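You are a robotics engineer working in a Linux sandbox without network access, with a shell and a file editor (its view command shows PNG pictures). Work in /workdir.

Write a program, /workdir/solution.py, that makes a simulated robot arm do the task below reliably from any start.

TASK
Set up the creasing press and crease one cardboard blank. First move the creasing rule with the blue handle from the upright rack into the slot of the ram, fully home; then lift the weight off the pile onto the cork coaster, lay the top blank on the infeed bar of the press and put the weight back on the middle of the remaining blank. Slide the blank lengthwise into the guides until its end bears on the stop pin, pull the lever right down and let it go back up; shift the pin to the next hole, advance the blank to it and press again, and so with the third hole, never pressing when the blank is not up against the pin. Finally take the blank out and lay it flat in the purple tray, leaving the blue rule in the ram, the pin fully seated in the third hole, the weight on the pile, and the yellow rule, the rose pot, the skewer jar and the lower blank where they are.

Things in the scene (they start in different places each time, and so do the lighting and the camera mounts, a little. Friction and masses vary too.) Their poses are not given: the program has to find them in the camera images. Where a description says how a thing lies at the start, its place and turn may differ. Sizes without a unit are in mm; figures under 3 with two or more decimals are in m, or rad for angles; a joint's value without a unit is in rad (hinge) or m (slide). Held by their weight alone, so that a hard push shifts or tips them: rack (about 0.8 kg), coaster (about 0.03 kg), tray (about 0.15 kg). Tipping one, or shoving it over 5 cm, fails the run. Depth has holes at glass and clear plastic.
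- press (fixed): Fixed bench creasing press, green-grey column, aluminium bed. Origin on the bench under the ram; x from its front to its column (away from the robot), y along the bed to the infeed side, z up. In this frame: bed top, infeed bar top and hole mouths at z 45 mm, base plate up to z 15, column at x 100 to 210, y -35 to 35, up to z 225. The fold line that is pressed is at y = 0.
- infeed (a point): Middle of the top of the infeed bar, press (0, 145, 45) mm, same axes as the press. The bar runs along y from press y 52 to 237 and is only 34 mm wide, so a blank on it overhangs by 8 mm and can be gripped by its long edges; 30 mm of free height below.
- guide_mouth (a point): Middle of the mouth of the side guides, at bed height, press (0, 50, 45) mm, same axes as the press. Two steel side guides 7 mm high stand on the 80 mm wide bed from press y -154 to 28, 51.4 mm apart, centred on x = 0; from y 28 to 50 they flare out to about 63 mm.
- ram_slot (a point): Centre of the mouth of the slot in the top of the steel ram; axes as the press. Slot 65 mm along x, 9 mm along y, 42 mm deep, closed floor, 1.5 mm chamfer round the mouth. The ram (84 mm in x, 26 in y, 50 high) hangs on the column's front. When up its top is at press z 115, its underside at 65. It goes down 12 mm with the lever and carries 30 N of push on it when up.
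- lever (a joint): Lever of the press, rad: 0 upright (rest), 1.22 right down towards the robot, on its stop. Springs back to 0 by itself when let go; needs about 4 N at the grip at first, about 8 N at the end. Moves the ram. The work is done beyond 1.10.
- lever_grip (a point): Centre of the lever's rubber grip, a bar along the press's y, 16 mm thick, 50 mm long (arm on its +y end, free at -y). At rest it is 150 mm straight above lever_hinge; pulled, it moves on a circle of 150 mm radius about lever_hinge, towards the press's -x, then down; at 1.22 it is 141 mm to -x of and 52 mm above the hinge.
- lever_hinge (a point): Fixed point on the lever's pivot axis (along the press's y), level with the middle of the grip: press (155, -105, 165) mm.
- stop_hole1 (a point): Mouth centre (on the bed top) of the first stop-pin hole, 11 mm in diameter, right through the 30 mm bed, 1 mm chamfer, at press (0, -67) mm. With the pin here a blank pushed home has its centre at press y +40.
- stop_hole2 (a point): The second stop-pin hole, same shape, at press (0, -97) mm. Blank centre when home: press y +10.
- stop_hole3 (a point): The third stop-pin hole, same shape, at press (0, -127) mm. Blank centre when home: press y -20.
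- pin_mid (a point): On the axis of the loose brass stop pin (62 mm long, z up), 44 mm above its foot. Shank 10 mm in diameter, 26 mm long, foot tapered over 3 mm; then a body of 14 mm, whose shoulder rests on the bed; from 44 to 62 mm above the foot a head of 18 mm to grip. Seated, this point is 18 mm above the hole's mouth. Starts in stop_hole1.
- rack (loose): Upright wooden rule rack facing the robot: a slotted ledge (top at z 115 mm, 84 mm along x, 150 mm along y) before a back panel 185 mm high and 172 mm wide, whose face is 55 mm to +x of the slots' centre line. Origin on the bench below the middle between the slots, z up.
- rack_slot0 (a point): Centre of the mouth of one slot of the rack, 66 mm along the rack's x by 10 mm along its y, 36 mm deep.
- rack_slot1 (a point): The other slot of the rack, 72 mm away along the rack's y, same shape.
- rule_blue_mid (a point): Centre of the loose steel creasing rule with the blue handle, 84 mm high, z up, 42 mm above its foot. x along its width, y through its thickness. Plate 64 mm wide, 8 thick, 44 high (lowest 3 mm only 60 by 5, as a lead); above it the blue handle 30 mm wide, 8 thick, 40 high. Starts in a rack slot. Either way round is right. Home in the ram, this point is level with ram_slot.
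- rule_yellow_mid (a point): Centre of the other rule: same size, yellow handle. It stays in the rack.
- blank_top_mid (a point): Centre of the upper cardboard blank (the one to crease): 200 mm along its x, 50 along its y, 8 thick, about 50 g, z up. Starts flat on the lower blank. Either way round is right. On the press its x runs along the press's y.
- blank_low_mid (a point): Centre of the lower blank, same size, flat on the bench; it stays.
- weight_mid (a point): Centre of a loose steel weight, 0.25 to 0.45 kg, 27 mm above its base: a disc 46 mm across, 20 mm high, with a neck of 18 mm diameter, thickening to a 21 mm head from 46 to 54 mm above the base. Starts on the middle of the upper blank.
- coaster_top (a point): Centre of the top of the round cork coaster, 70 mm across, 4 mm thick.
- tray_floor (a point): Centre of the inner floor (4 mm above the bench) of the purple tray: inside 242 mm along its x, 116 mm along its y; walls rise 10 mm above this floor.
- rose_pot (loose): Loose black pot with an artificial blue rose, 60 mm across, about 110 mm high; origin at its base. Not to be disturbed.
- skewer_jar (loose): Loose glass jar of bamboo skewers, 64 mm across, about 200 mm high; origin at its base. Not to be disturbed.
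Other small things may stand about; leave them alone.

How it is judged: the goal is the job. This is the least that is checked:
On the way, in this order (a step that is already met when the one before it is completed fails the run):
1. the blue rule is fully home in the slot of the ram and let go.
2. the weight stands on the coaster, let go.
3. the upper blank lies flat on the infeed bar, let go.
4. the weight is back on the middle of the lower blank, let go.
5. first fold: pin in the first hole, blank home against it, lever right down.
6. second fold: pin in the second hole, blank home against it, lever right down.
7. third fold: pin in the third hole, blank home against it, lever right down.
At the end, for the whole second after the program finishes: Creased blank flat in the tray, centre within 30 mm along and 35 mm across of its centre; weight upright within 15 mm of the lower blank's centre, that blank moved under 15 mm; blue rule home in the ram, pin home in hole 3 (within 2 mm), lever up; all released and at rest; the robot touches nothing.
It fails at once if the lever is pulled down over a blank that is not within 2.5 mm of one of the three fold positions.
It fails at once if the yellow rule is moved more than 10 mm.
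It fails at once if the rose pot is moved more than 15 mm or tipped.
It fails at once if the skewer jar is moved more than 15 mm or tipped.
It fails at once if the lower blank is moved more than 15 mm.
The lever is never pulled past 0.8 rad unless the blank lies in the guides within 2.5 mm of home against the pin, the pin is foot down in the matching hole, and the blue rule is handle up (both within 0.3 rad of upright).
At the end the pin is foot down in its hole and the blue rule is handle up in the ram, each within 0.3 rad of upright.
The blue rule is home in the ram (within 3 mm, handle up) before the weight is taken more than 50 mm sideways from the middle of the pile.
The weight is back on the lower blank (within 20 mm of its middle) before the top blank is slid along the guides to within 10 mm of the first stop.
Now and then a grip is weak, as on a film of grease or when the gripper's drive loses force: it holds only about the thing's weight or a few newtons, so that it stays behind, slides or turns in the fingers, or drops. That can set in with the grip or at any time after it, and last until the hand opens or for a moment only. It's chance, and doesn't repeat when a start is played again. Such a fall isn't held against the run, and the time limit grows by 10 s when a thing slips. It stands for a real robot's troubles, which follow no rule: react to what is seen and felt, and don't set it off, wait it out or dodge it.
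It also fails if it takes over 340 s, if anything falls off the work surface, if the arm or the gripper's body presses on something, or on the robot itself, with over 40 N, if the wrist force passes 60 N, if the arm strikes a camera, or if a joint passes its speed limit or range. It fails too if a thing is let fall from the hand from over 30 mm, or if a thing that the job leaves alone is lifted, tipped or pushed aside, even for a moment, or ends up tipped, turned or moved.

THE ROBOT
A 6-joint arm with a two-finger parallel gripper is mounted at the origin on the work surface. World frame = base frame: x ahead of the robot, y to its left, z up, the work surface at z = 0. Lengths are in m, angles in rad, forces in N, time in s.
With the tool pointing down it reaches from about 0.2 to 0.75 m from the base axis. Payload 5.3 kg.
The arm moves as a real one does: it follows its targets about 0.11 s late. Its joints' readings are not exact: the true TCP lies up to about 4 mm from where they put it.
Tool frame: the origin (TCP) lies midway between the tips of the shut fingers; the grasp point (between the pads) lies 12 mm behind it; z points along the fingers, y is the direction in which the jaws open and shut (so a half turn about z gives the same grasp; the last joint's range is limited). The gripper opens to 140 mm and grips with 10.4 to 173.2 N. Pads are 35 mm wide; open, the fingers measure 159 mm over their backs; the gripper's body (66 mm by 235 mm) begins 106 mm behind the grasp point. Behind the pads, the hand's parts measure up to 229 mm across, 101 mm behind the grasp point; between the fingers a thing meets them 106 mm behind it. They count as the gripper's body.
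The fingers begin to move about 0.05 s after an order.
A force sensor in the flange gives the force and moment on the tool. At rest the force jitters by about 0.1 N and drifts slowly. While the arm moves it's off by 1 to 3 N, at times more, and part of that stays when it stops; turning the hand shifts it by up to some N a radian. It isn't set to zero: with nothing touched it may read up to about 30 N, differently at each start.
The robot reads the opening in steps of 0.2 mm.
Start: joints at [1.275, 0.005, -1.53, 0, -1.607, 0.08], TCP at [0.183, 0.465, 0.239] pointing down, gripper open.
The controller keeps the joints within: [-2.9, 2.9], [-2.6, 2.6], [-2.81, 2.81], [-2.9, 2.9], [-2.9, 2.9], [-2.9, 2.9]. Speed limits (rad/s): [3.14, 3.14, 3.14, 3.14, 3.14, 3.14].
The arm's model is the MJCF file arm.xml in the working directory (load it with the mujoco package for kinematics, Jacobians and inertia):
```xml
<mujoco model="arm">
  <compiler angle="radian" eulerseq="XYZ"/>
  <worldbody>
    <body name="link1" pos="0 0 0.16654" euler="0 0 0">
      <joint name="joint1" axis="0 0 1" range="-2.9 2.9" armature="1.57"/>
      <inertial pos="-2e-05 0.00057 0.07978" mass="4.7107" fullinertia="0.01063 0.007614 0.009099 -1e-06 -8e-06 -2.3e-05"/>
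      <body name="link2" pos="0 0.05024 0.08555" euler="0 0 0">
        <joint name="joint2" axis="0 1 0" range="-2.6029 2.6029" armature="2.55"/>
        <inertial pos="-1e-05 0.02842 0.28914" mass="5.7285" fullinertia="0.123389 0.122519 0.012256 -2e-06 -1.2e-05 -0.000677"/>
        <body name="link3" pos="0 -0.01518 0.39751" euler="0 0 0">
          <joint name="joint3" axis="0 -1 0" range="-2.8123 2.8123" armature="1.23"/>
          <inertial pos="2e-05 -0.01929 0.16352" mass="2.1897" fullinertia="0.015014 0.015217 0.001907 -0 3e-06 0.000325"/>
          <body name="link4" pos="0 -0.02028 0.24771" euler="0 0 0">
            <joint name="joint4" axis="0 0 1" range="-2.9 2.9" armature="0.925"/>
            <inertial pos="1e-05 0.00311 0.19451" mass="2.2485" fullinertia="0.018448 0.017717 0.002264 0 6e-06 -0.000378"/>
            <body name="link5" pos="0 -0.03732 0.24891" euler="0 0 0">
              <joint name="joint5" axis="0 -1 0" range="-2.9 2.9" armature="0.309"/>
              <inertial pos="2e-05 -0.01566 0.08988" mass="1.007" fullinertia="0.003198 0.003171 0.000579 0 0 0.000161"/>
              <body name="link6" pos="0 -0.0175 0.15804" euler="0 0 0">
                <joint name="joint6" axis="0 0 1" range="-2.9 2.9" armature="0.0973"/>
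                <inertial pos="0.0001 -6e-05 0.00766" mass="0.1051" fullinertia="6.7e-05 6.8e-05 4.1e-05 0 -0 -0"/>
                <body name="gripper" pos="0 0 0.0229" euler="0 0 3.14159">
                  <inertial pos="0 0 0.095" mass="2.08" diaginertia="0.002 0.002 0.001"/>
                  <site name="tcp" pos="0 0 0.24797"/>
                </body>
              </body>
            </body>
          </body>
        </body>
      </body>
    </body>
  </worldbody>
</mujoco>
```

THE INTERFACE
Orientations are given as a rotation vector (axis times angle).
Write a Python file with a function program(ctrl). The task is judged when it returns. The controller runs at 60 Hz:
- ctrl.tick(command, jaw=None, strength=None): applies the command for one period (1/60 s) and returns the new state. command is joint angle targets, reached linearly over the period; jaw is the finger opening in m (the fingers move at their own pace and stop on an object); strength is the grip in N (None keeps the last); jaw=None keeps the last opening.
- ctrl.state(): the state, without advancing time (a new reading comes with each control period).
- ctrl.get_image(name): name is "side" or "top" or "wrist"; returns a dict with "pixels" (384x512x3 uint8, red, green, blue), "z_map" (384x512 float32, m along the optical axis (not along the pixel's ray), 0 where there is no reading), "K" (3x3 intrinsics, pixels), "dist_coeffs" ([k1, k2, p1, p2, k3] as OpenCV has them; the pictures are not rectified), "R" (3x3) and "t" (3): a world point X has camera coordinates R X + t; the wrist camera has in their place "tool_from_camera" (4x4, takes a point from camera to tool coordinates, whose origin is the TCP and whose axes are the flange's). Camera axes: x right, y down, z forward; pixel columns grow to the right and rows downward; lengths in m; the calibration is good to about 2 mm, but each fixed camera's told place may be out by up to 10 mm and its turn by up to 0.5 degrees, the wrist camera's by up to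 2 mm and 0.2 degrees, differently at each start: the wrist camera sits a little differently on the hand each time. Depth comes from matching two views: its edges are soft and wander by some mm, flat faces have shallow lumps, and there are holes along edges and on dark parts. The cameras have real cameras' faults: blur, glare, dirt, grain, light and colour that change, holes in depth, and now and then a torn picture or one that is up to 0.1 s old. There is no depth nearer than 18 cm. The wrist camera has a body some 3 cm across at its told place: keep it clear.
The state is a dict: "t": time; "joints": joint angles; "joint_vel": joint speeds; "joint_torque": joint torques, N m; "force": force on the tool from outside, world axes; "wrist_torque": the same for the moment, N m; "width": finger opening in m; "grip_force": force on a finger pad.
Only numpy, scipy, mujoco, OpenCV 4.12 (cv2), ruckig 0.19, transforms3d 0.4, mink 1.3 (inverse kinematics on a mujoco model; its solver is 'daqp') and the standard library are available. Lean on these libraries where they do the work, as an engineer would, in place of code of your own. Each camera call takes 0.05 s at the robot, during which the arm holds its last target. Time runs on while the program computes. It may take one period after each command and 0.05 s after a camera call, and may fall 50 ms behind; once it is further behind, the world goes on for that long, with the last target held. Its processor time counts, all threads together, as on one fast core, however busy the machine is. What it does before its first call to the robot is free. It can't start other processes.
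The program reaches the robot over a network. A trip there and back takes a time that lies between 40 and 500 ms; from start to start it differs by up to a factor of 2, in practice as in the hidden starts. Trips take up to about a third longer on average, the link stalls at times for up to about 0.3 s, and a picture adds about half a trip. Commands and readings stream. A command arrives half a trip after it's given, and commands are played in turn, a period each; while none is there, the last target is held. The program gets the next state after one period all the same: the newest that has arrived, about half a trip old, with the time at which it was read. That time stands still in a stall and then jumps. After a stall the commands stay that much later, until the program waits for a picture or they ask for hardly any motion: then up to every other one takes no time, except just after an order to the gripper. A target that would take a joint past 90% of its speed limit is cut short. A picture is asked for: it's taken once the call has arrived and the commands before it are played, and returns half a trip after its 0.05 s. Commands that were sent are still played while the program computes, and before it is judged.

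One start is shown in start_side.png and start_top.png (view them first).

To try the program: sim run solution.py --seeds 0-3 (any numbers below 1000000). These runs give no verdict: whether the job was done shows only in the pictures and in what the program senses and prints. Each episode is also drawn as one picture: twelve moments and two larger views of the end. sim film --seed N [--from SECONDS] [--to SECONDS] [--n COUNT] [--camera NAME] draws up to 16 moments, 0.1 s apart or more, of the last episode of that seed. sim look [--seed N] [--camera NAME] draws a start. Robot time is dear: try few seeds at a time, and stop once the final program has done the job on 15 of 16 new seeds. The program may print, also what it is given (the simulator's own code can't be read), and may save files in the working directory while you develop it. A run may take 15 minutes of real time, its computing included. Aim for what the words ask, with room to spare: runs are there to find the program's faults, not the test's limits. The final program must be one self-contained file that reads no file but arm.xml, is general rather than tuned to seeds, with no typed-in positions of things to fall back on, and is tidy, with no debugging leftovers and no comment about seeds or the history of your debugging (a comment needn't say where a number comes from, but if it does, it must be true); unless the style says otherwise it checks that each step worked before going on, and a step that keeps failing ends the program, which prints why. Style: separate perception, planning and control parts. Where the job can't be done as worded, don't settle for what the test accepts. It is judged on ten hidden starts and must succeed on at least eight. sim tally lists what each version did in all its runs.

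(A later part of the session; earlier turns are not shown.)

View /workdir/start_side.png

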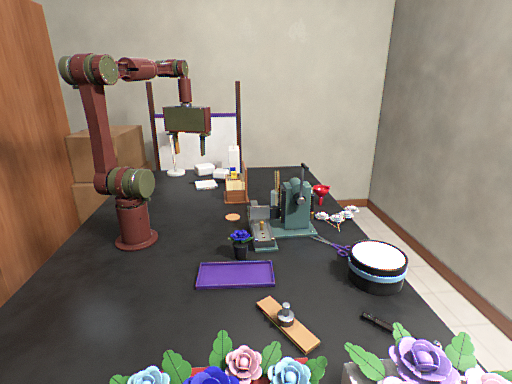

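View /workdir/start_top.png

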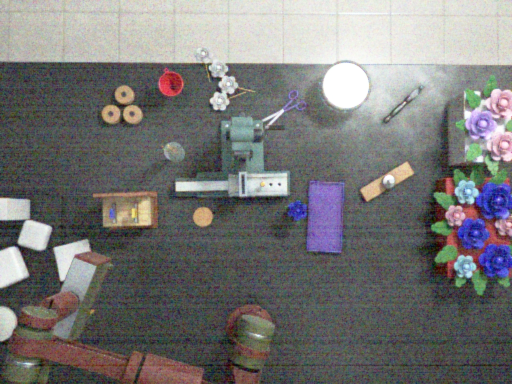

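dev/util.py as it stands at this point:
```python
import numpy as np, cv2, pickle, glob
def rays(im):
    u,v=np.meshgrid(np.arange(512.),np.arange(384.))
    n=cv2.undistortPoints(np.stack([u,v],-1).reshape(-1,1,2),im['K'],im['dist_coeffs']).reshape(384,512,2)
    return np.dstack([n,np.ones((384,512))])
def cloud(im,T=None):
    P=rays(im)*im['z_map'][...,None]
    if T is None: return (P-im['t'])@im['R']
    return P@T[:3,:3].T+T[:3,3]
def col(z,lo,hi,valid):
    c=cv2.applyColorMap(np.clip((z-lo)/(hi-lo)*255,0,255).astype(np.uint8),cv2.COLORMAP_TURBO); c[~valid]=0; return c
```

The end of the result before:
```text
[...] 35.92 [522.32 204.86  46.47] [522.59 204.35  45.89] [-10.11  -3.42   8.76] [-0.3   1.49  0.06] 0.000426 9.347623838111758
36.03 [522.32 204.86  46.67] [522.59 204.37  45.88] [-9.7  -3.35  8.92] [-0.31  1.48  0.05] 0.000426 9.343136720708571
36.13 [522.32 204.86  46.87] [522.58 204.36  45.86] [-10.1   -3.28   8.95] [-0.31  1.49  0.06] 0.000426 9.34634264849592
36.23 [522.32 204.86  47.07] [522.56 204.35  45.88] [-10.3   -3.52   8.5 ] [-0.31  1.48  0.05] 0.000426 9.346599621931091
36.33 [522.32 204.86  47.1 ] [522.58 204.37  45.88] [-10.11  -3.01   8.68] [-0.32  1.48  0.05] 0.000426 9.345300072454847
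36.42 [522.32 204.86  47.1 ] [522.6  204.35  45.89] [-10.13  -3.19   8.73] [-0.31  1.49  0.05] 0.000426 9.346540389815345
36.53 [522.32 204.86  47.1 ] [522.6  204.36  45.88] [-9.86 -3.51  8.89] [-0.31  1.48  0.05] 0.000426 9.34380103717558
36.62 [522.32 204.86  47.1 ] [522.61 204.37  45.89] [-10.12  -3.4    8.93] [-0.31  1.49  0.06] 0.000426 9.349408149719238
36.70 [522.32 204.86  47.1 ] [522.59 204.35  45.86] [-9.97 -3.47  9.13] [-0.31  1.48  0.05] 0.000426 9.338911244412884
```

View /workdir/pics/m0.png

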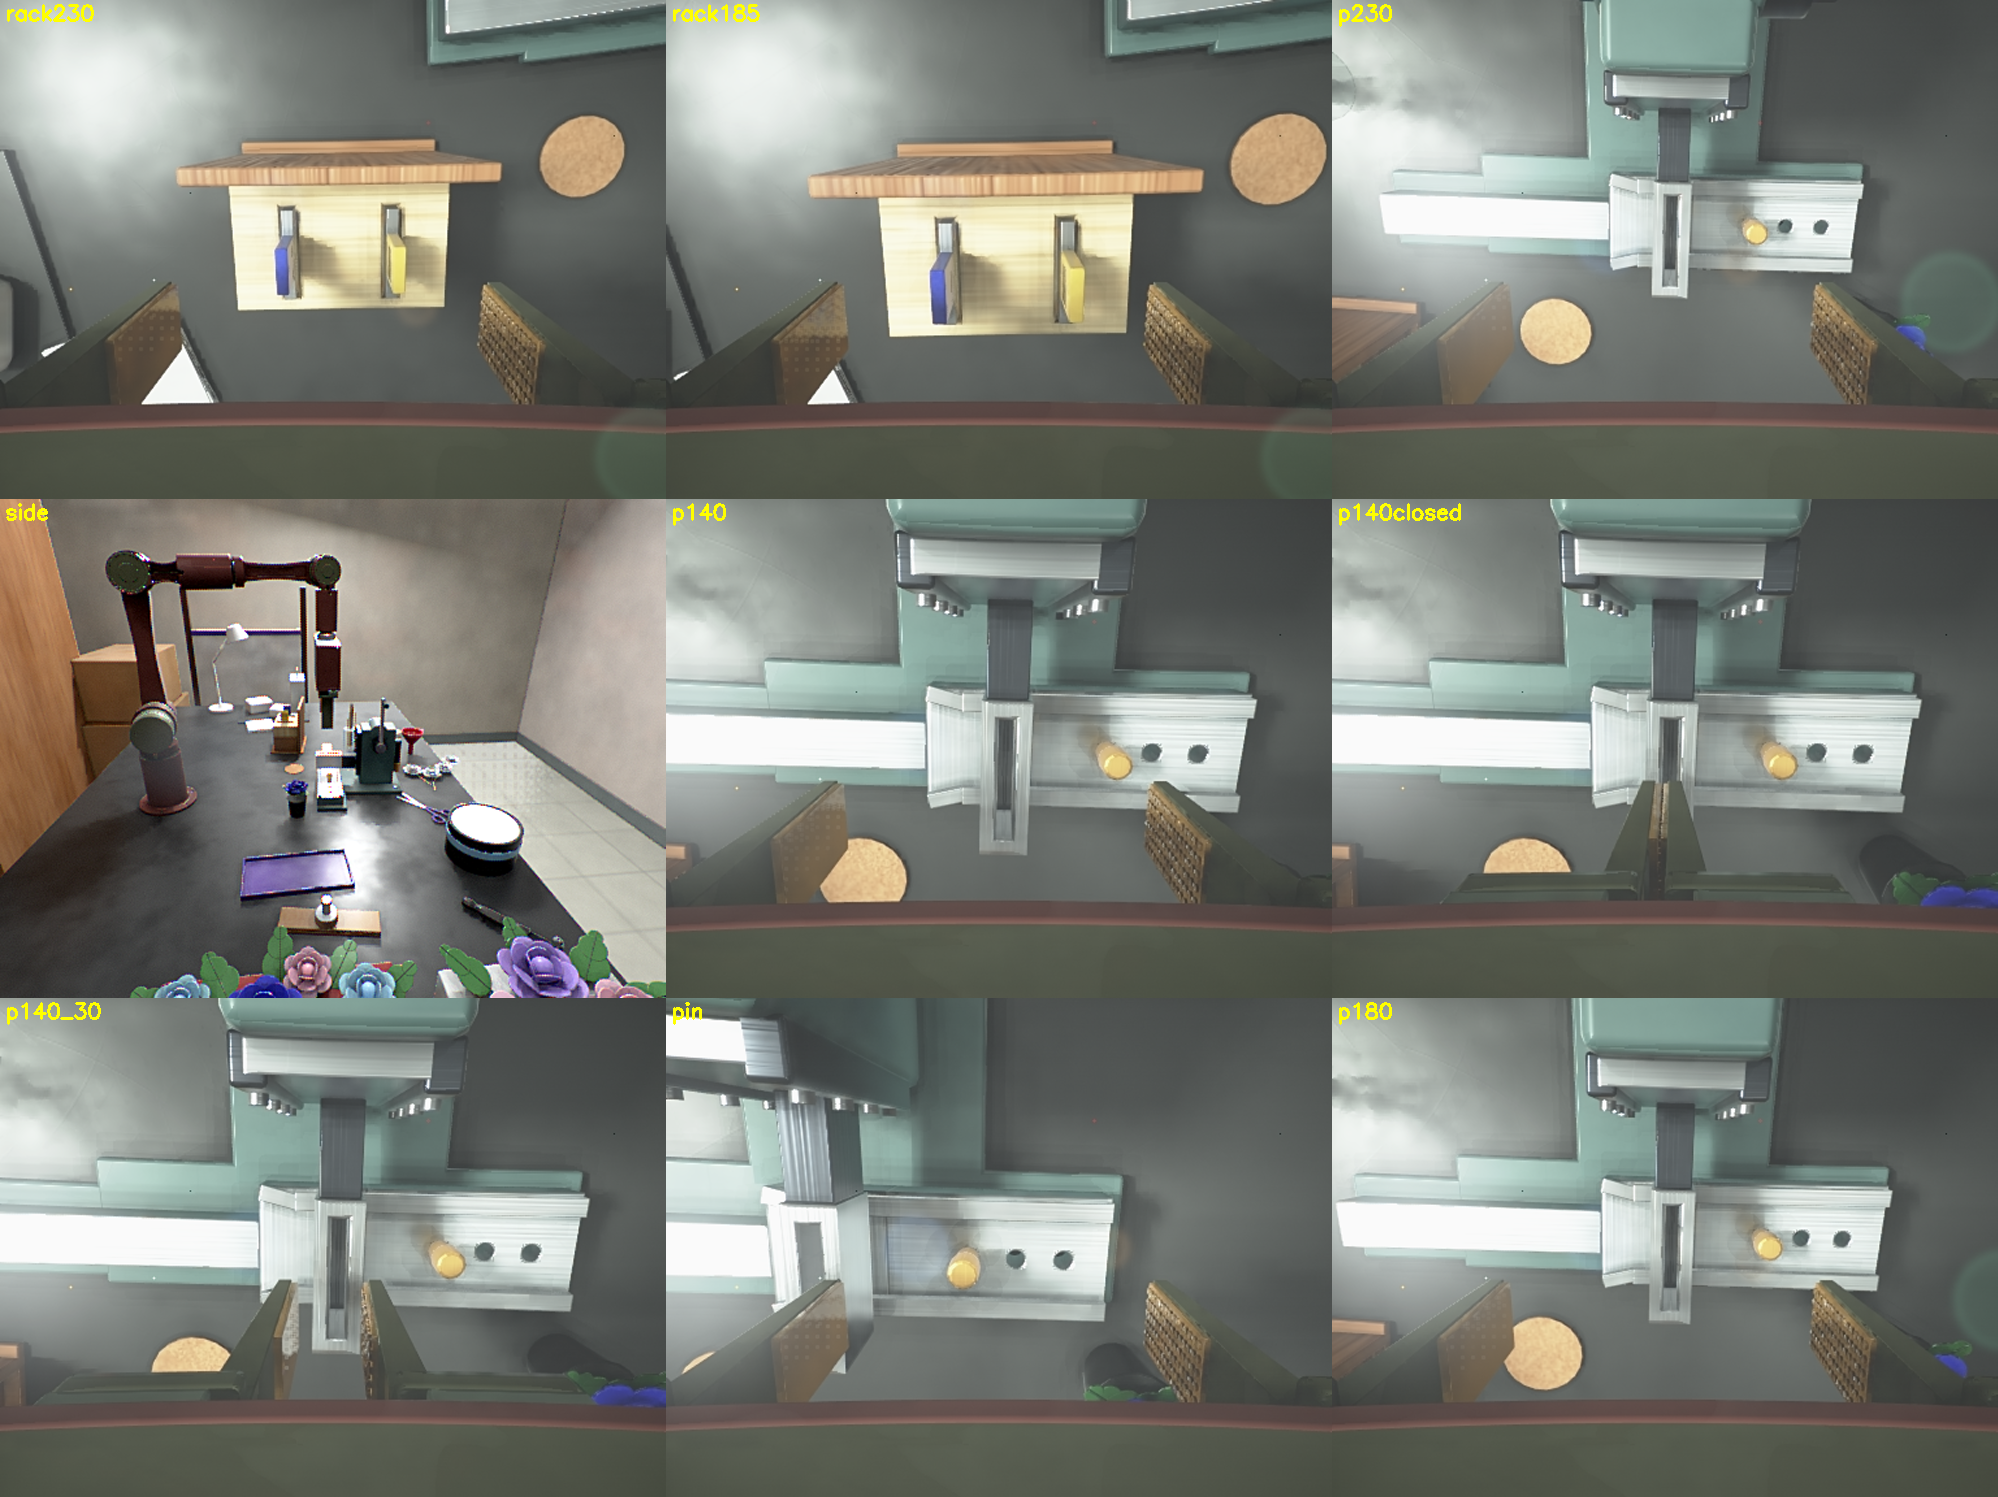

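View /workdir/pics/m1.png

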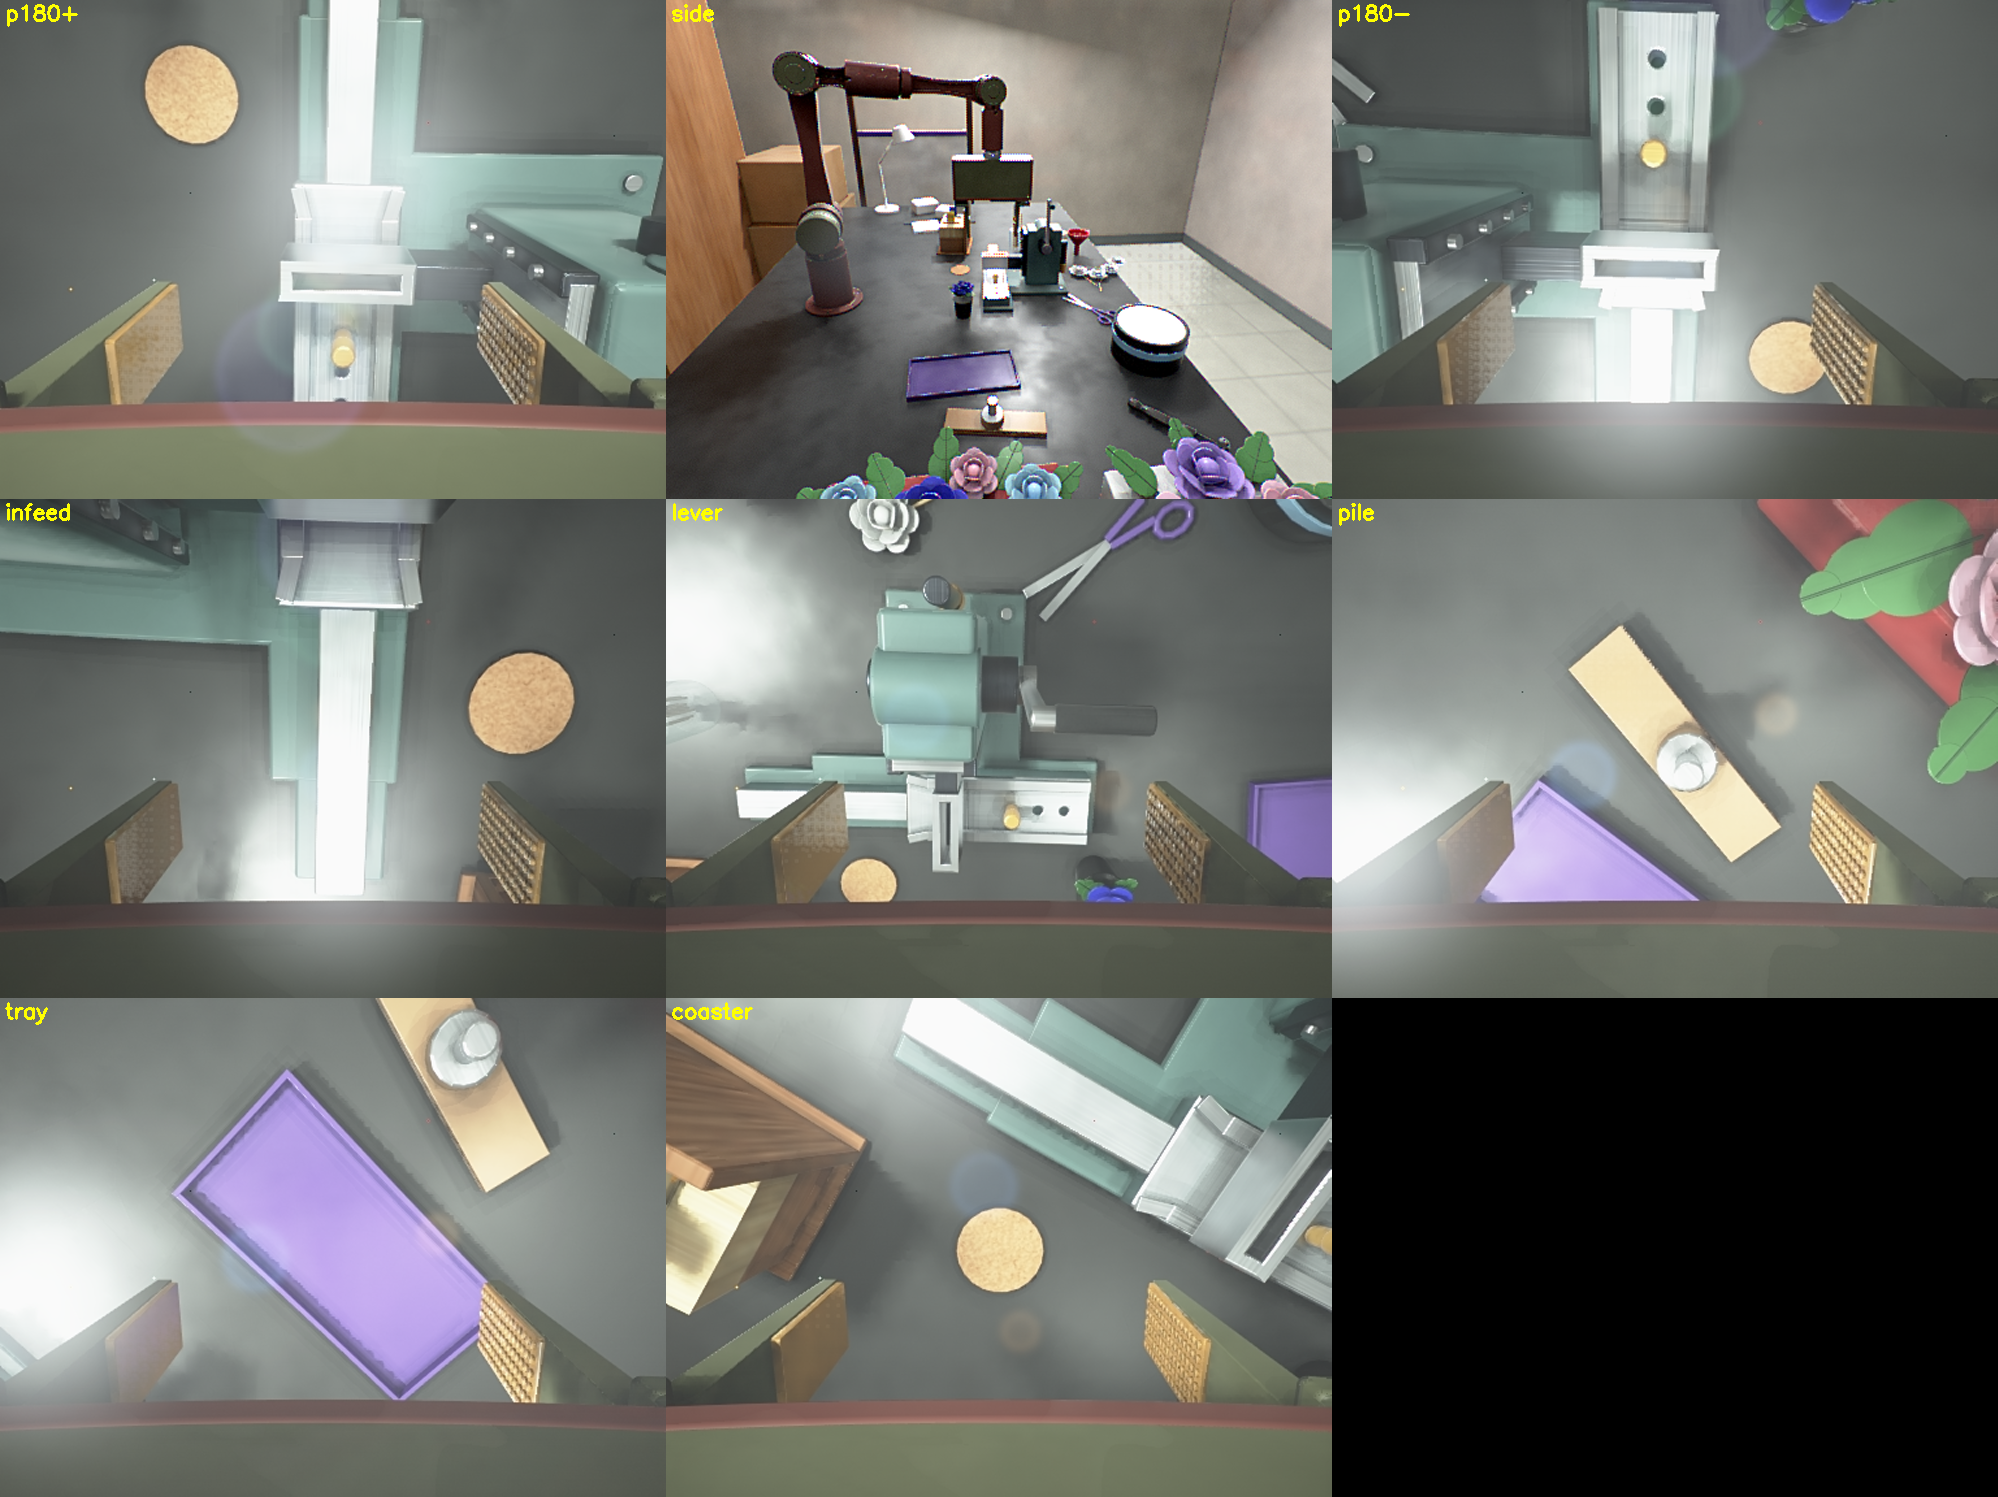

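```bash
cd /workdir; cat > dev/v2.py <<'E'
from util import *
d=pickle.load(open('data/p2.pkl','rb'))
np.set_printoptions(precision=2,suppress=True,linewidth=190)
for im in d['ims']: print(im['tag'],(im['tool'][:3,3]-im['cmd'][:3])*1e3, im['tool'][:2,2]*1e3,im['width'])
n,n1=d['touch'];L=d['log']
for p,q,s,T in L[n+130:n1+60:8]: print('%.2f'%s['t'],'%.2f %.2f'%(p[2]*1e3,T[2,3]*1e3),(s['joints']-q)*1e3,s['force'],s['joint_torque'])
print()
for p,q,s,T in L[0:330:5]: print('%.2f'%s['t'],p[:3]*1e3,(T[:3,3]-p[:3])*1e3,(s['joints']-q)*1e3,s['force'])
w=np.array([(l[2]['t'],l[2]['width']) for l in L]);i=np.argmax(w[:,1]<.139);print(w[i-3:i+100:6].T*1e3)
ims=[i for i in d['ims'] if i['tag'] in('rack185','p230','p140','pin','infeed','lever','pile','tray','p180-')]
L=[col(cloud(i,i['tool']@i['tool_from_camera'])[...,2],-.01,{'pile':.06,'tray':.06,'lever':.33}.get(i['tag'],.17),i['z_map']>0) for i in ims]
cv2.imwrite('pics/m.png',np.vstack([np.hstack(L[3*j:3*j+3]) for j in range(3)]))
for i in ims:
    P=cloud(i,i['tool']@i['tool_from_camera']);m=(i['z_map']>0)&(abs(P[...,2])<.007);p=P[m];A=np.c_[p[:,:2]-p[:,:2].mean(0),np.ones(len(p))];k=np.linalg.lstsq(A,p[:,2])[0];print(i['tag'],k*1e3,(p[:,2]-A@k).std()*1e3,[round(np.median(P[...,2][abs(P[...,2]-h)<.005])*1e3,1) for h in(.045,.115)])
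E
python dev/v2.py 2>/dev/null
```

View /workdir/pics/m.png

```text
rack230 [-0.16 -0.03 -0.08] [-0.33 -0.13] 0.140367
rack185 [ 0.02  0.11 -0.01] [-0.06  0.19] 0.140367
p230 [-0.25 -0.01 -0.07] [-0.65  0.02] 0.140367
side [-0.02  0.04 -0.07] [-0.15  0.13] 0.140367
p140 [0.07 0.07 0.05] [0.14 0.21] 0.140367
p140closed [ 0.13 -0.5   0.05] [ 0.24 -1.11] 0.000426
p140_30 [ 0.13 -0.5   0.05] [ 0.24 -1.12] 0.030033
pin [-0.   -0.46  0.06] [ 0.05 -1.12] 0.139941
p180 [-0.19  0.23 -0.04] [-0.1   0.34] 0.139941
p180+ [0.2  0.31 0.21] [0.37 0.44] 0.139941
side [0.17 0.31 0.2 ] [0.32 0.45] 0.139941
p180- [0.19 0.31 0.2 ] [0.35 0.43] 0.139941
infeed [-0.15  0.36 -0.03] [-0.27  0.25] 0.139941
lever [-0.12  0.14  0.16] [0.19 0.55] 0.139941
pile [-0.14 -0.16  0.3 ] [0.66 0.15] 0.139941
tray [0.34 0.35 0.05] [0.45 0.38] 0.139941
coaster [ 0.14 -0.31 -0.33] [-0.43 -1.06] 0.139941
33.16 46.37 47.48 [ 0.47 -0.87  1.21 -0.9  -2.05  0.11] [-3.95 -1.94 -9.79] [ -9.52 -19.59  16.52  -1.01   4.11   0.22]
33.27 45.84 46.99 [ 0.45 -0.91  1.28 -0.9  -2.25  0.1 ] [-3.88 -1.78 -9.89] [ -9.22 -19.59  16.51  -0.66   4.12   0.21]
33.42 45.30 46.41 [-0.29 -0.88  1.21 -0.87 -2.08  0.07] [ -3.61  -1.56 -10.21] [ -7.84 -19.64  16.53  -0.24   4.12   0.17]
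33.55 44.77 45.94 [-0.31 -0.95  1.27 -0.9  -2.17  0.1 ] [-4.47 -1.38 -6.31] [ -7.79 -19.37  16.24   0.16   4.19   0.18]
33.68 44.24 45.94 [-0.36 -1.38  1.89 -0.89 -3.24  0.03] [-5.01 -1.93 -6.63] [ -7.33 -16.68  14.01   0.51   5.45   0.14]
33.83 44.10 45.92 [-0.36 -1.57  1.89 -0.95 -3.27  0.04] [-7.61 -2.65  2.06] [ -7.19 -14.68  12.66   0.68   6.33   0.16]
33.94 44.10 45.89 [-0.33 -1.62  1.77 -0.93 -3.19  0.06] [-9.46 -3.4   6.79] [ -7.2  -13.69  12.82   0.67   6.75   0.16]
34.09 44.10 45.87 [-0.37 -1.61  1.75 -0.94 -3.2   0.05] [-10.03  -3.24   8.79] [ -7.21 -13.93  12.06   0.67   6.95   0.14]
34.23 44.10 45.90 [-0.34 -1.62  1.8  -0.94 -3.19  0.03] [-10.26  -3.12   8.83] [ -7.18 -13.99  12.05   0.68   6.96   0.13]
34.36 44.10 45.86 [-0.34 -1.6   1.74 -0.93 -3.18  0.08] [-10.01  -3.3    8.92] [ -7.21 -13.99  12.05   0.69   6.96   0.14]
34.47 44.10 45.89 [-0.33 -1.63  1.77 -0.93 -3.17  0.08] [-9.89 -3.09  8.87] [ -7.21 -13.99  12.1    0.68   6.97   0.17]
34.63 44.10 45.91 [-0.37 -1.65  1.77 -0.92 -3.17  0.05] [-10.04  -2.84   8.87] [ -7.19 -14.    12.06   0.66   6.94   0.16]
34.76 44.13 45.87 [-0.3  -1.58  1.72 -0.96 -3.1   0.03] [-10.23  -2.94   8.63] [ -7.19 -13.96  12.08   0.68   6.97   0.16]
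34.89 44.40 45.87 [-0.38 -1.36  1.41 -0.93 -2.57  0.06] [-9.96 -3.09  8.78] [ -7.2  -14.12  12.15   0.69   6.95   0.15]
35.02 44.67 45.87 [-0.36 -1.14  1.11 -0.92 -2.05  0.08] [-10.27  -3.16   8.53] [ -7.23 -14.9   12.8    0.67   6.63   0.16]
35.16 44.93 45.86 [-0.34 -0.89  0.81 -0.95 -1.55  0.06] [-10.23  -3.36   8.7 ] [ -7.21 -15.67  13.53   0.67   6.19   0.15]
35.30 45.20 45.88 [-0.36 -0.69  0.52 -0.94 -1.07  0.05] [-10.39  -3.01   8.6 ] [ -7.2  -16.48  14.26   0.68   5.73   0.15]
35.43 45.47 45.88 [-0.34 -0.48  0.21 -0.94 -0.49  0.08] [-10.3   -3.26   8.66] [ -7.2  -17.2   14.97   0.66   5.28   0.15]
35.56 45.73 45.88 [-0.32 -0.24 -0.09 -0.95  0.06  0.04] [-10.06  -3.5    8.74] [ -7.21 -17.93  15.65   0.67   4.9    0.12]
35.69 46.00 45.91 [-0.33 -0.06 -0.37 -0.92  0.56  0.06] [-9.91 -3.2   8.55] [ -7.18 -18.7   16.37   0.7    4.45   0.17]
35.82 46.27 45.89 [-0.35  0.19 -0.67 -0.95  1.09  0.05] [-10.23  -3.28   8.77] [ -7.2  -19.41  17.06   0.69   4.02   0.13]
35.96 46.53 45.87 [-0.37  0.42 -1.02 -0.92  1.6   0.05] [-10.05  -3.35   9.02] [ -7.18 -20.16  17.74   0.68   3.59   0.17]
36.10 46.80 45.87 [-0.35  0.66 -1.29 -0.97  2.11  0.06] [-9.69 -3.19  8.85] [ -7.18 -21.    18.57   0.67   3.11   0.17]
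36.23 47.07 45.88 [-0.34  0.86 -1.61 -0.91  2.62  0.06] [-10.3   -3.52   8.5 ] [ -7.21 -21.63  19.17   0.68   2.71   0.15]
36.37 47.10 45.87 [-0.33  0.9  -1.66 -0.97  2.74  0.06] [-9.92 -2.97  8.62] [ -7.19 -22.46  19.94   0.68   2.24   0.15]
36.49 47.10 45.88 [-0.34  0.91 -1.64 -0.95  2.75  0.07] [-10.22  -3.17   8.62] [ -7.19 -22.39  20.03   0.67   2.14   0.16]
36.62 47.10 45.89 [-0.31  0.89 -1.64 -0.97  2.78  0.07] [-10.12  -3.4    8.93] [ -7.22 -22.38  20.03   0.67   2.12   0.18]
36.77 47.10 45.88 [-0.38  0.89 -1.65 -0.95  2.77  0.02] [-10.16  -3.3    8.87] [ -7.21 -22.36  20.03   0.67   2.12   0.15]
36.90 48.69 45.87 [-0.33  2.22 -3.47 -0.93  5.84  0.03] [-10.28  -3.23   8.66] [ -7.19 -22.37  20.01   0.71   2.09   0.16]
37.03 62.15 45.88 [ -0.39  12.84 -19.38  -0.94  32.41   0.06] [-10.07  -3.31   8.96] [ -7.17 -25.89  22.67   0.7    1.03   0.14]
37.14 92.46 46.02 [ -0.33  33.79 -57.96  -0.91  91.31   0.07] [ -1.84  -0.71 -11.04] [ -7.19 -51.35  38.49   0.64  -5.89   0.14]
37.29 130.60 61.87 [ -0.37  43.76 -91.75  -0.89 124.31   0.08] [ -3.13  -2.5  -12.08] [ -6.98 -61.44  42.78   0.82  -5.04   0.14]
37.42 162.42 95.67 [ -0.36  33.85 -97.8   -0.9  121.95   0.1 ] [ -4.84  -0.57 -10.83] [ -6.95 -56.42  40.97   0.81  -5.11   0.17]
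37.56 177.74 133.00 [ -0.38  19.65 -68.54  -0.9   80.47   0.08] [-3.94 -1.55 -9.08] [ -6.98 -52.1   38.02   0.79  -4.66   0.15]
37.59 180.00 141.21 [ -0.39  16.99 -59.42  -0.94  69.18   0.1 ] [-3.04 -2.72 -8.03] [ -6.98 -51.32  37.21   0.78  -4.5    0.15]

2.52 [183.33 464.89 238.03] [0.03 0.01 0.02] [-0.18  1.04  1.09  0.14 -0.96 -0.15] [ -0.43  -2.66 -10.28]
2.62 [184.01 464.66 238.  ] [-0.65  0.24  0.02] [ 1.26  0.97  1.04  0.15 -1.   -3.75] [ -0.2   -2.49 -10.09]
2.71 [187.49 463.45 237.85] [-4.16  1.43  0.19] [  8.68   0.53   0.93   0.16  -1.36 -22.11] [ -0.34  -2.32 -10.21]
2.78 [195.47 460.69 237.5 ] [-12.13   4.2    0.52] [ 25.59  -0.7    0.36   0.18  -2.02 -64.21] [ -0.27  -2.64 -10.2 ]
2.87 [208.15 456.3  236.94] [-23.94   8.24   1.07] [  50.56   -3.37   -1.21    0.22   -3.15 -121.3 ] [ -2.21  -1.95 -10.04]
2.95 [225.12 450.41 236.19] [-36.23  12.22   1.84] [  76.3    -8.43   -4.76    0.2    -4.65 -183.42] [-2.14 -2.6  -9.72]
3.03 [244.45 443.72 235.35] [-46.48  15.15   2.69] [  97.12  -16.05  -10.79    0.24   -6.19 -235.76] [-1.58 -2.28 -9.26]
3.12 [264.16 436.89 234.48] [-52.77  15.97   3.42] [ 108.63  -25.68  -19.15    0.18   -7.68 -266.79] [-1.08 -1.16 -8.84]
3.20 [283.88 430.06 233.61] [-55.69  15.26   2.97] [ 112.07  -33.34  -28.06    0.2    -9.1  -279.84] [-2.49 -4.03 -9.56]
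3.28 [303.59 423.23 232.75] [-56.24  15.6    2.99] [ 111.44  -39.6   -34.75    0.19   -8.03 -284.53] [ -0.71  -3.41 -11.4 ]
3.38 [323.   416.51 231.89] [-54.11  14.91   2.97] [ 104.92  -43.84  -39.65    0.18   -7.26 -274.89] [-2.26 -4.08 -8.38]
3.46 [340.22 410.54 231.14] [-51.72  14.15   2.95] [  98.06  -46.65  -43.14    0.16   -6.49 -263.42] [-1.71 -3.02 -9.57]
3.54 [353.23 406.03 230.57] [-45.22  12.     2.71] [  83.55  -44.64  -41.99    0.15   -5.59 -229.24] [ 0.95 -2.55 -9.72]
3.62 [361.55 403.15 230.2 ] [-36.9    9.17   2.36] [  66.29  -39.16  -37.22    0.16   -4.85 -184.88] [-2.42 -5.26 -9.67]
3.70 [365.32 401.84 230.04] [-24.95   5.04   1.82] [  42.84  -28.69  -27.29    0.15   -4.35 -120.24] [-0.83 -5.09 -9.6 ]
3.79 [366.12 401.57 230.  ] [-13.35   0.95   1.24] [ 20.64 -17.35 -16.3    0.14  -4.18 -56.78] [-1.52 -3.82 -9.85]
3.85 [366.12 401.56 230.  ] [-8.3  -0.83  0.99] [ 11.14 -12.2  -11.25   0.1   -4.12 -29.33] [-1.47 -3.87 -8.64]
3.96 [366.12 401.56 230.  ] [-3.9  -2.08  0.86] [ 3.22 -7.21 -6.11  0.13 -4.15 -5.92] [ -1.83  -3.76 -10.09]
4.02 [366.12 401.56 230.  ] [-2.66 -1.51  0.82] [ 2.05 -5.66 -4.5   0.14 -2.71 -2.42] [ -2.24  -3.52 -10.76]
4.12 [366.12 401.56 230.  ] [-1.57 -0.69  0.66] [ 1.34 -3.49 -2.45  0.19 -1.44 -0.55] [-2.58 -3.98 -9.62]
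4.21 [366.12 401.56 230.  ] [-1.1  -0.37  0.4 ] [ 1.06 -2.16 -1.54  0.15 -0.97 -0.22] [-2.69 -3.36 -9.56]
4.29 [366.12 401.56 230.  ] [-0.77 -0.19  0.19] [ 0.8  -1.23 -0.95  0.15 -0.67 -0.1 ] [ -2.21  -3.38 -10.05]
4.58 [366.12 401.56 230.  ] [-0.17 -0.01 -0.07] [ 0.1   0.   -0.13  0.17 -0.16 -0.05] [-2.12 -3.31 -9.29]
4.67 [366.12 401.56 229.96] [-0.12  0.   -0.05] [ 0.03  0.08  0.01  0.19 -0.19 -0.04] [-2.1  -3.57 -9.38]
4.73 [366.12 401.56 228.41] [-0.09 -0.01  1.49] [-0.03  0.17  3.21  0.19 -3.27 -0.02] [-1.94 -3.31 -9.24]
4.73 [366.12 401.56 222.18] [-0.09 -0.01  7.72] [ -0.03   0.4   16.01   0.19 -15.85  -0.02] [-1.94 -3.31 -9.24]
4.92 [366.12 401.56 211.45] [ 0.07  0.19 18.48] [ -0.03   0.35  37.62   0.19 -36.92  -0.01] [-2.17 -3.66 -9.56]
4.99 [366.12 401.56 199.57] [ 0.08  0.22 30.34] [ -0.    -0.42  60.66   0.16 -60.64  -0.01] [-2.33 -3.56 -9.7 ]
5.08 [366.12 401.56 190.03] [ 0.87  1.16 39.89] [ -0.07  -1.55  78.68   0.15 -76.93  -0.02] [ -2.57  -4.3  -10.54]
5.16 [366.12 401.56 185.68] [ 1.94  2.55 41.16] [ -0.05  -2.23  80.49   0.16 -75.46   0.03] [-2.52 -3.58 -7.4 ]
5.26 [366.12 401.56 185.  ] [ 1.61  2.11 29.65] [ -0.05  -2.35  57.19   0.16 -53.7    0.04] [-1.47 -3.25 -8.89]
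5.33 [366.12 401.56 185.  ] [ 1.02  1.41 18.7 ] [ -0.01  -2.25  35.26   0.17 -33.45   0.01] [ -2.53  -3.6  -10.54]
5.42 [366.12 401.56 185.  ] [0.49 0.69 8.06] [ -0.05  -0.96  15.23   0.17 -14.42  -0.  ] [ -3.34  -2.63 -11.36]
5.50 [366.12 401.56 185.  ] [0.1  0.23 2.09] [-0.03  0.    4.23  0.17 -3.98  0.01] [ -3.23  -3.76 -11.29]
5.58 [366.12 401.56 185.  ] [0.06 0.13 0.4 ] [-0.06  0.1   0.94  0.16 -0.66  0.03] [-2.92 -3.11 -9.61]
5.67 [366.12 401.56 185.  ] [0.12 0.23 0.18] [-0.04  0.15  0.54  0.16  0.04 -0.04] [-2.29 -3.77 -9.91]
5.74 [366.12 401.56 185.  ] [0.11 0.21 0.16] [-0.04  0.11  0.47  0.16  0.06  0.  ] [-2.28 -3.28 -9.59]
6.05 [366.12 401.56 185.  ] [-0.    0.1  -0.04] [-0.03  0.16  0.11  0.19  0.09  0.01] [-2.79 -3.39 -9.47]
6.12 [366.12 401.56 185.12] [ 0.01  0.1  -0.16] [-0.03  0.16 -0.13  0.16  0.37 -0.02] [-2.55 -3.47 -9.7 ]
6.21 [366.12 401.56 187.37] [ 0.    0.07 -2.46] [-0.04  0.56 -4.33  0.14  4.87  0.  ] [-2.31 -3.49 -9.53]
6.28 [366.12 401.56 194.71] [-0.01  0.07 -9.78] [ -0.05   1.5  -18.07   0.19  19.59  -0.01] [-2.41 -3.33 -9.68]
6.38 [366.12 401.56 205.95] [ -0.02   0.06 -21.  ] [ -0.03   2.5  -39.58   0.17  42.09   0.01] [-2.24 -3.32 -9.57]
6.47 [366.12 401.56 217.63] [ -0.07   0.01 -30.37] [ -0.02   2.96 -57.93   0.17  60.29  -0.02] [ -1.99  -2.8  -12.14]
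6.53 [366.12 401.56 226.29] [ -0.4   -0.44 -33.1 ] [ -0.05   2.77 -63.63   0.18  63.75  -0.01] [ -1.61  -4.58 -12.33]
6.62 [366.12 401.56 229.64] [ -0.24  -0.21 -22.29] [ -0.05   2.57 -42.06   0.19  41.49  -0.  ] [ -2.66  -4.65 -10.1 ]
6.71 [366.12 401.56 230.  ] [  0.07   0.18 -11.41] [ -0.04   2.53 -20.21   0.17  20.51  -0.  ] [-0.92 -3.27 -9.94]
6.78 [366.33 401.02 230.  ] [ 0.03  0.95 -4.92] [ 0.91  3.19 -6.39  0.18  8.14  1.09] [-1.77 -3.69 -9.16]
6.87 [367.77 397.24 230.  ] [-1.46  4.68 -2.15] [7.34 7.82 4.2  0.18 2.08 8.77] [-2.03 -3.48 -9.1 ]
6.97 [371.48 387.51 230.  ] [-5.28 13.91 -1.84] [23.67 19.38 17.36  0.2  -0.56 28.78] [ -2.75  -3.23 -10.36]
7.03 [377.67 371.28 230.  ] [-10.27  29.04  -1.14] [49.28 36.36 36.92  0.23 -1.92 61.5 ] [ -3.47  -2.05 -11.4 ]
7.13 [386.22 348.85 230.  ] [-14.72  44.17   1.33] [75.88 48.87 54.73  0.18 -3.21 90.6 ] [-1.4  -2.27 -9.32]
7.20 [396.26 322.53 230.  ] [-21.4   60.49   1.49] [109.16  61.19  67.29   0.2   -4.04 129.07] [ -2.95  -1.64 -10.13]
7.30 [406.65 295.28 230.  ] [-23.79  65.04   1.5 ] [123.31  58.23  63.15   0.23  -4.44 144.86] [-2.22 -1.84 -9.03]
7.38 [417.04 268.02 230.  ] [-25.08  67.75   1.67] [133.79  51.85  56.05   0.18  -4.48 156.59] [ -3.61  -2.5  -10.28]
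7.47 [427.43 240.77 230.  ] [-25.38  68.22   1.84] [139.46  42.3   46.09   0.18  -4.31 162.98] [-1.62 -3.71 -9.77]
7.55 [437.82 213.52 230.  ] [-25.37  68.18   1.98] [143.3   31.79  35.5    0.15  -4.16 167.29] [-1.37 -3.5  -9.39]
7.62 [448.21 186.27 230.  ] [-27.44  73.59   2.04] [157.7   23.63  27.36   0.16  -4.07 183.7 ] [-1.78 -4.48 -8.6 ]
7.70 [458.6  159.01 230.  ] [-27.37  73.6    2.08] [160.    11.79  15.74   0.16  -4.03 186.11] [ -2.1   -2.61 -10.61]
7.79 [468.97 131.83 230.  ] [-26.28  70.82   2.1 ] [155.16  -0.66   3.6    0.17  -4.17 180.36] [ -3.21  -2.64 -10.16]
7.88 [478.69 106.33 230.  ] [-25.57  69.09   2.15] [151.37 -11.45  -6.86   0.19  -4.3  176.06] [-3.3  -4.45 -9.57]
7.96 [486.58  85.62 230.  ] [-23.76  62.25   2.13] [136.3  -20.78 -16.13   0.14  -4.41 158.89] [-2.59 -3.46 -9.65]
8.03 [492.03  71.34 230.  ] [-21.9   52.04   2.02] [114.37 -27.88 -23.43   0.15  -4.52 133.92] [-2.76 -3.6  -9.68]
8.12 [495.    63.53 230.  ] [-16.08  33.69   2.06] [ 74.25 -25.96 -21.58   0.11  -4.47  88.32] [-1.09 -4.71 -8.32]
8.21 [495.95  61.06 230.  ] [-10.53  18.12   2.2 ] [ 40.39 -19.82 -15.28   0.1   -4.43  49.89] [ -2.33  -5.54 -10.3 ]
8.28 [496.02  60.87 230.  ] [-7.    8.39  2.29] [ 19.46 -14.82 -10.16   0.1   -4.47  26.05] [-1.73 -5.89 -9.93]
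8.38 [496.02  60.87 230.  ] [-3.96  1.14  2.11] [ 3.76 -9.22 -4.96  0.13 -4.47  7.26] [ -2.17  -4.51 -10.23]
[[11700.   11816.7  11908.3  12008.3  12108.3  12208.3  12308.3  12391.7  12508.3  12608.3  12708.3  12808.3  12908.3  13016.7  13116.7  13216.7  13316.7  13416.7 ]
 [  140.37   123.97    97.98    68.37    38.34     9.37     1.06     0.43     0.43     0.43     0.43     0.43     0.43     0.43     0.43     0.43     0.43     0.43]]
rack185 [ 0.85 -1.94  1.58] 1.157518068184896 [np.float64(46.0), np.float64(116.3)]
p230 [ 1.89 -1.86  1.58] 1.131902612835047 [np.float64(46.3), np.float64(114.5)]
p140 [-0.2  -1.42  1.6 ] 1.0926877479438089 [np.float64(46.2), np.float64(114.6)]
pin [ 2.97 -2.65  1.82] 0.8214512807298455 [np.float64(46.3), np.float64(113.2)]
p180- [0.17 2.03 1.33] 0.9636791196649046 [np.float64(46.3), np.float64(114.6)]
infeed [-1.64  2.61  1.55] 1.1863672670302032 [np.float64(46.2), np.float64(114.7)]
lever [-0.39 -3.34  1.52] 1.399304380149909 [np.float64(45.8), np.float64(114.8)]
pile [-3.59  1.84  1.86] 1.202643456668996 [np.float64(44.6), np.float64(116.0)]
tray [-3.5  -0.68  1.89] 1.7423332660987896 [np.float64(41.6), np.float64(nan)]
```

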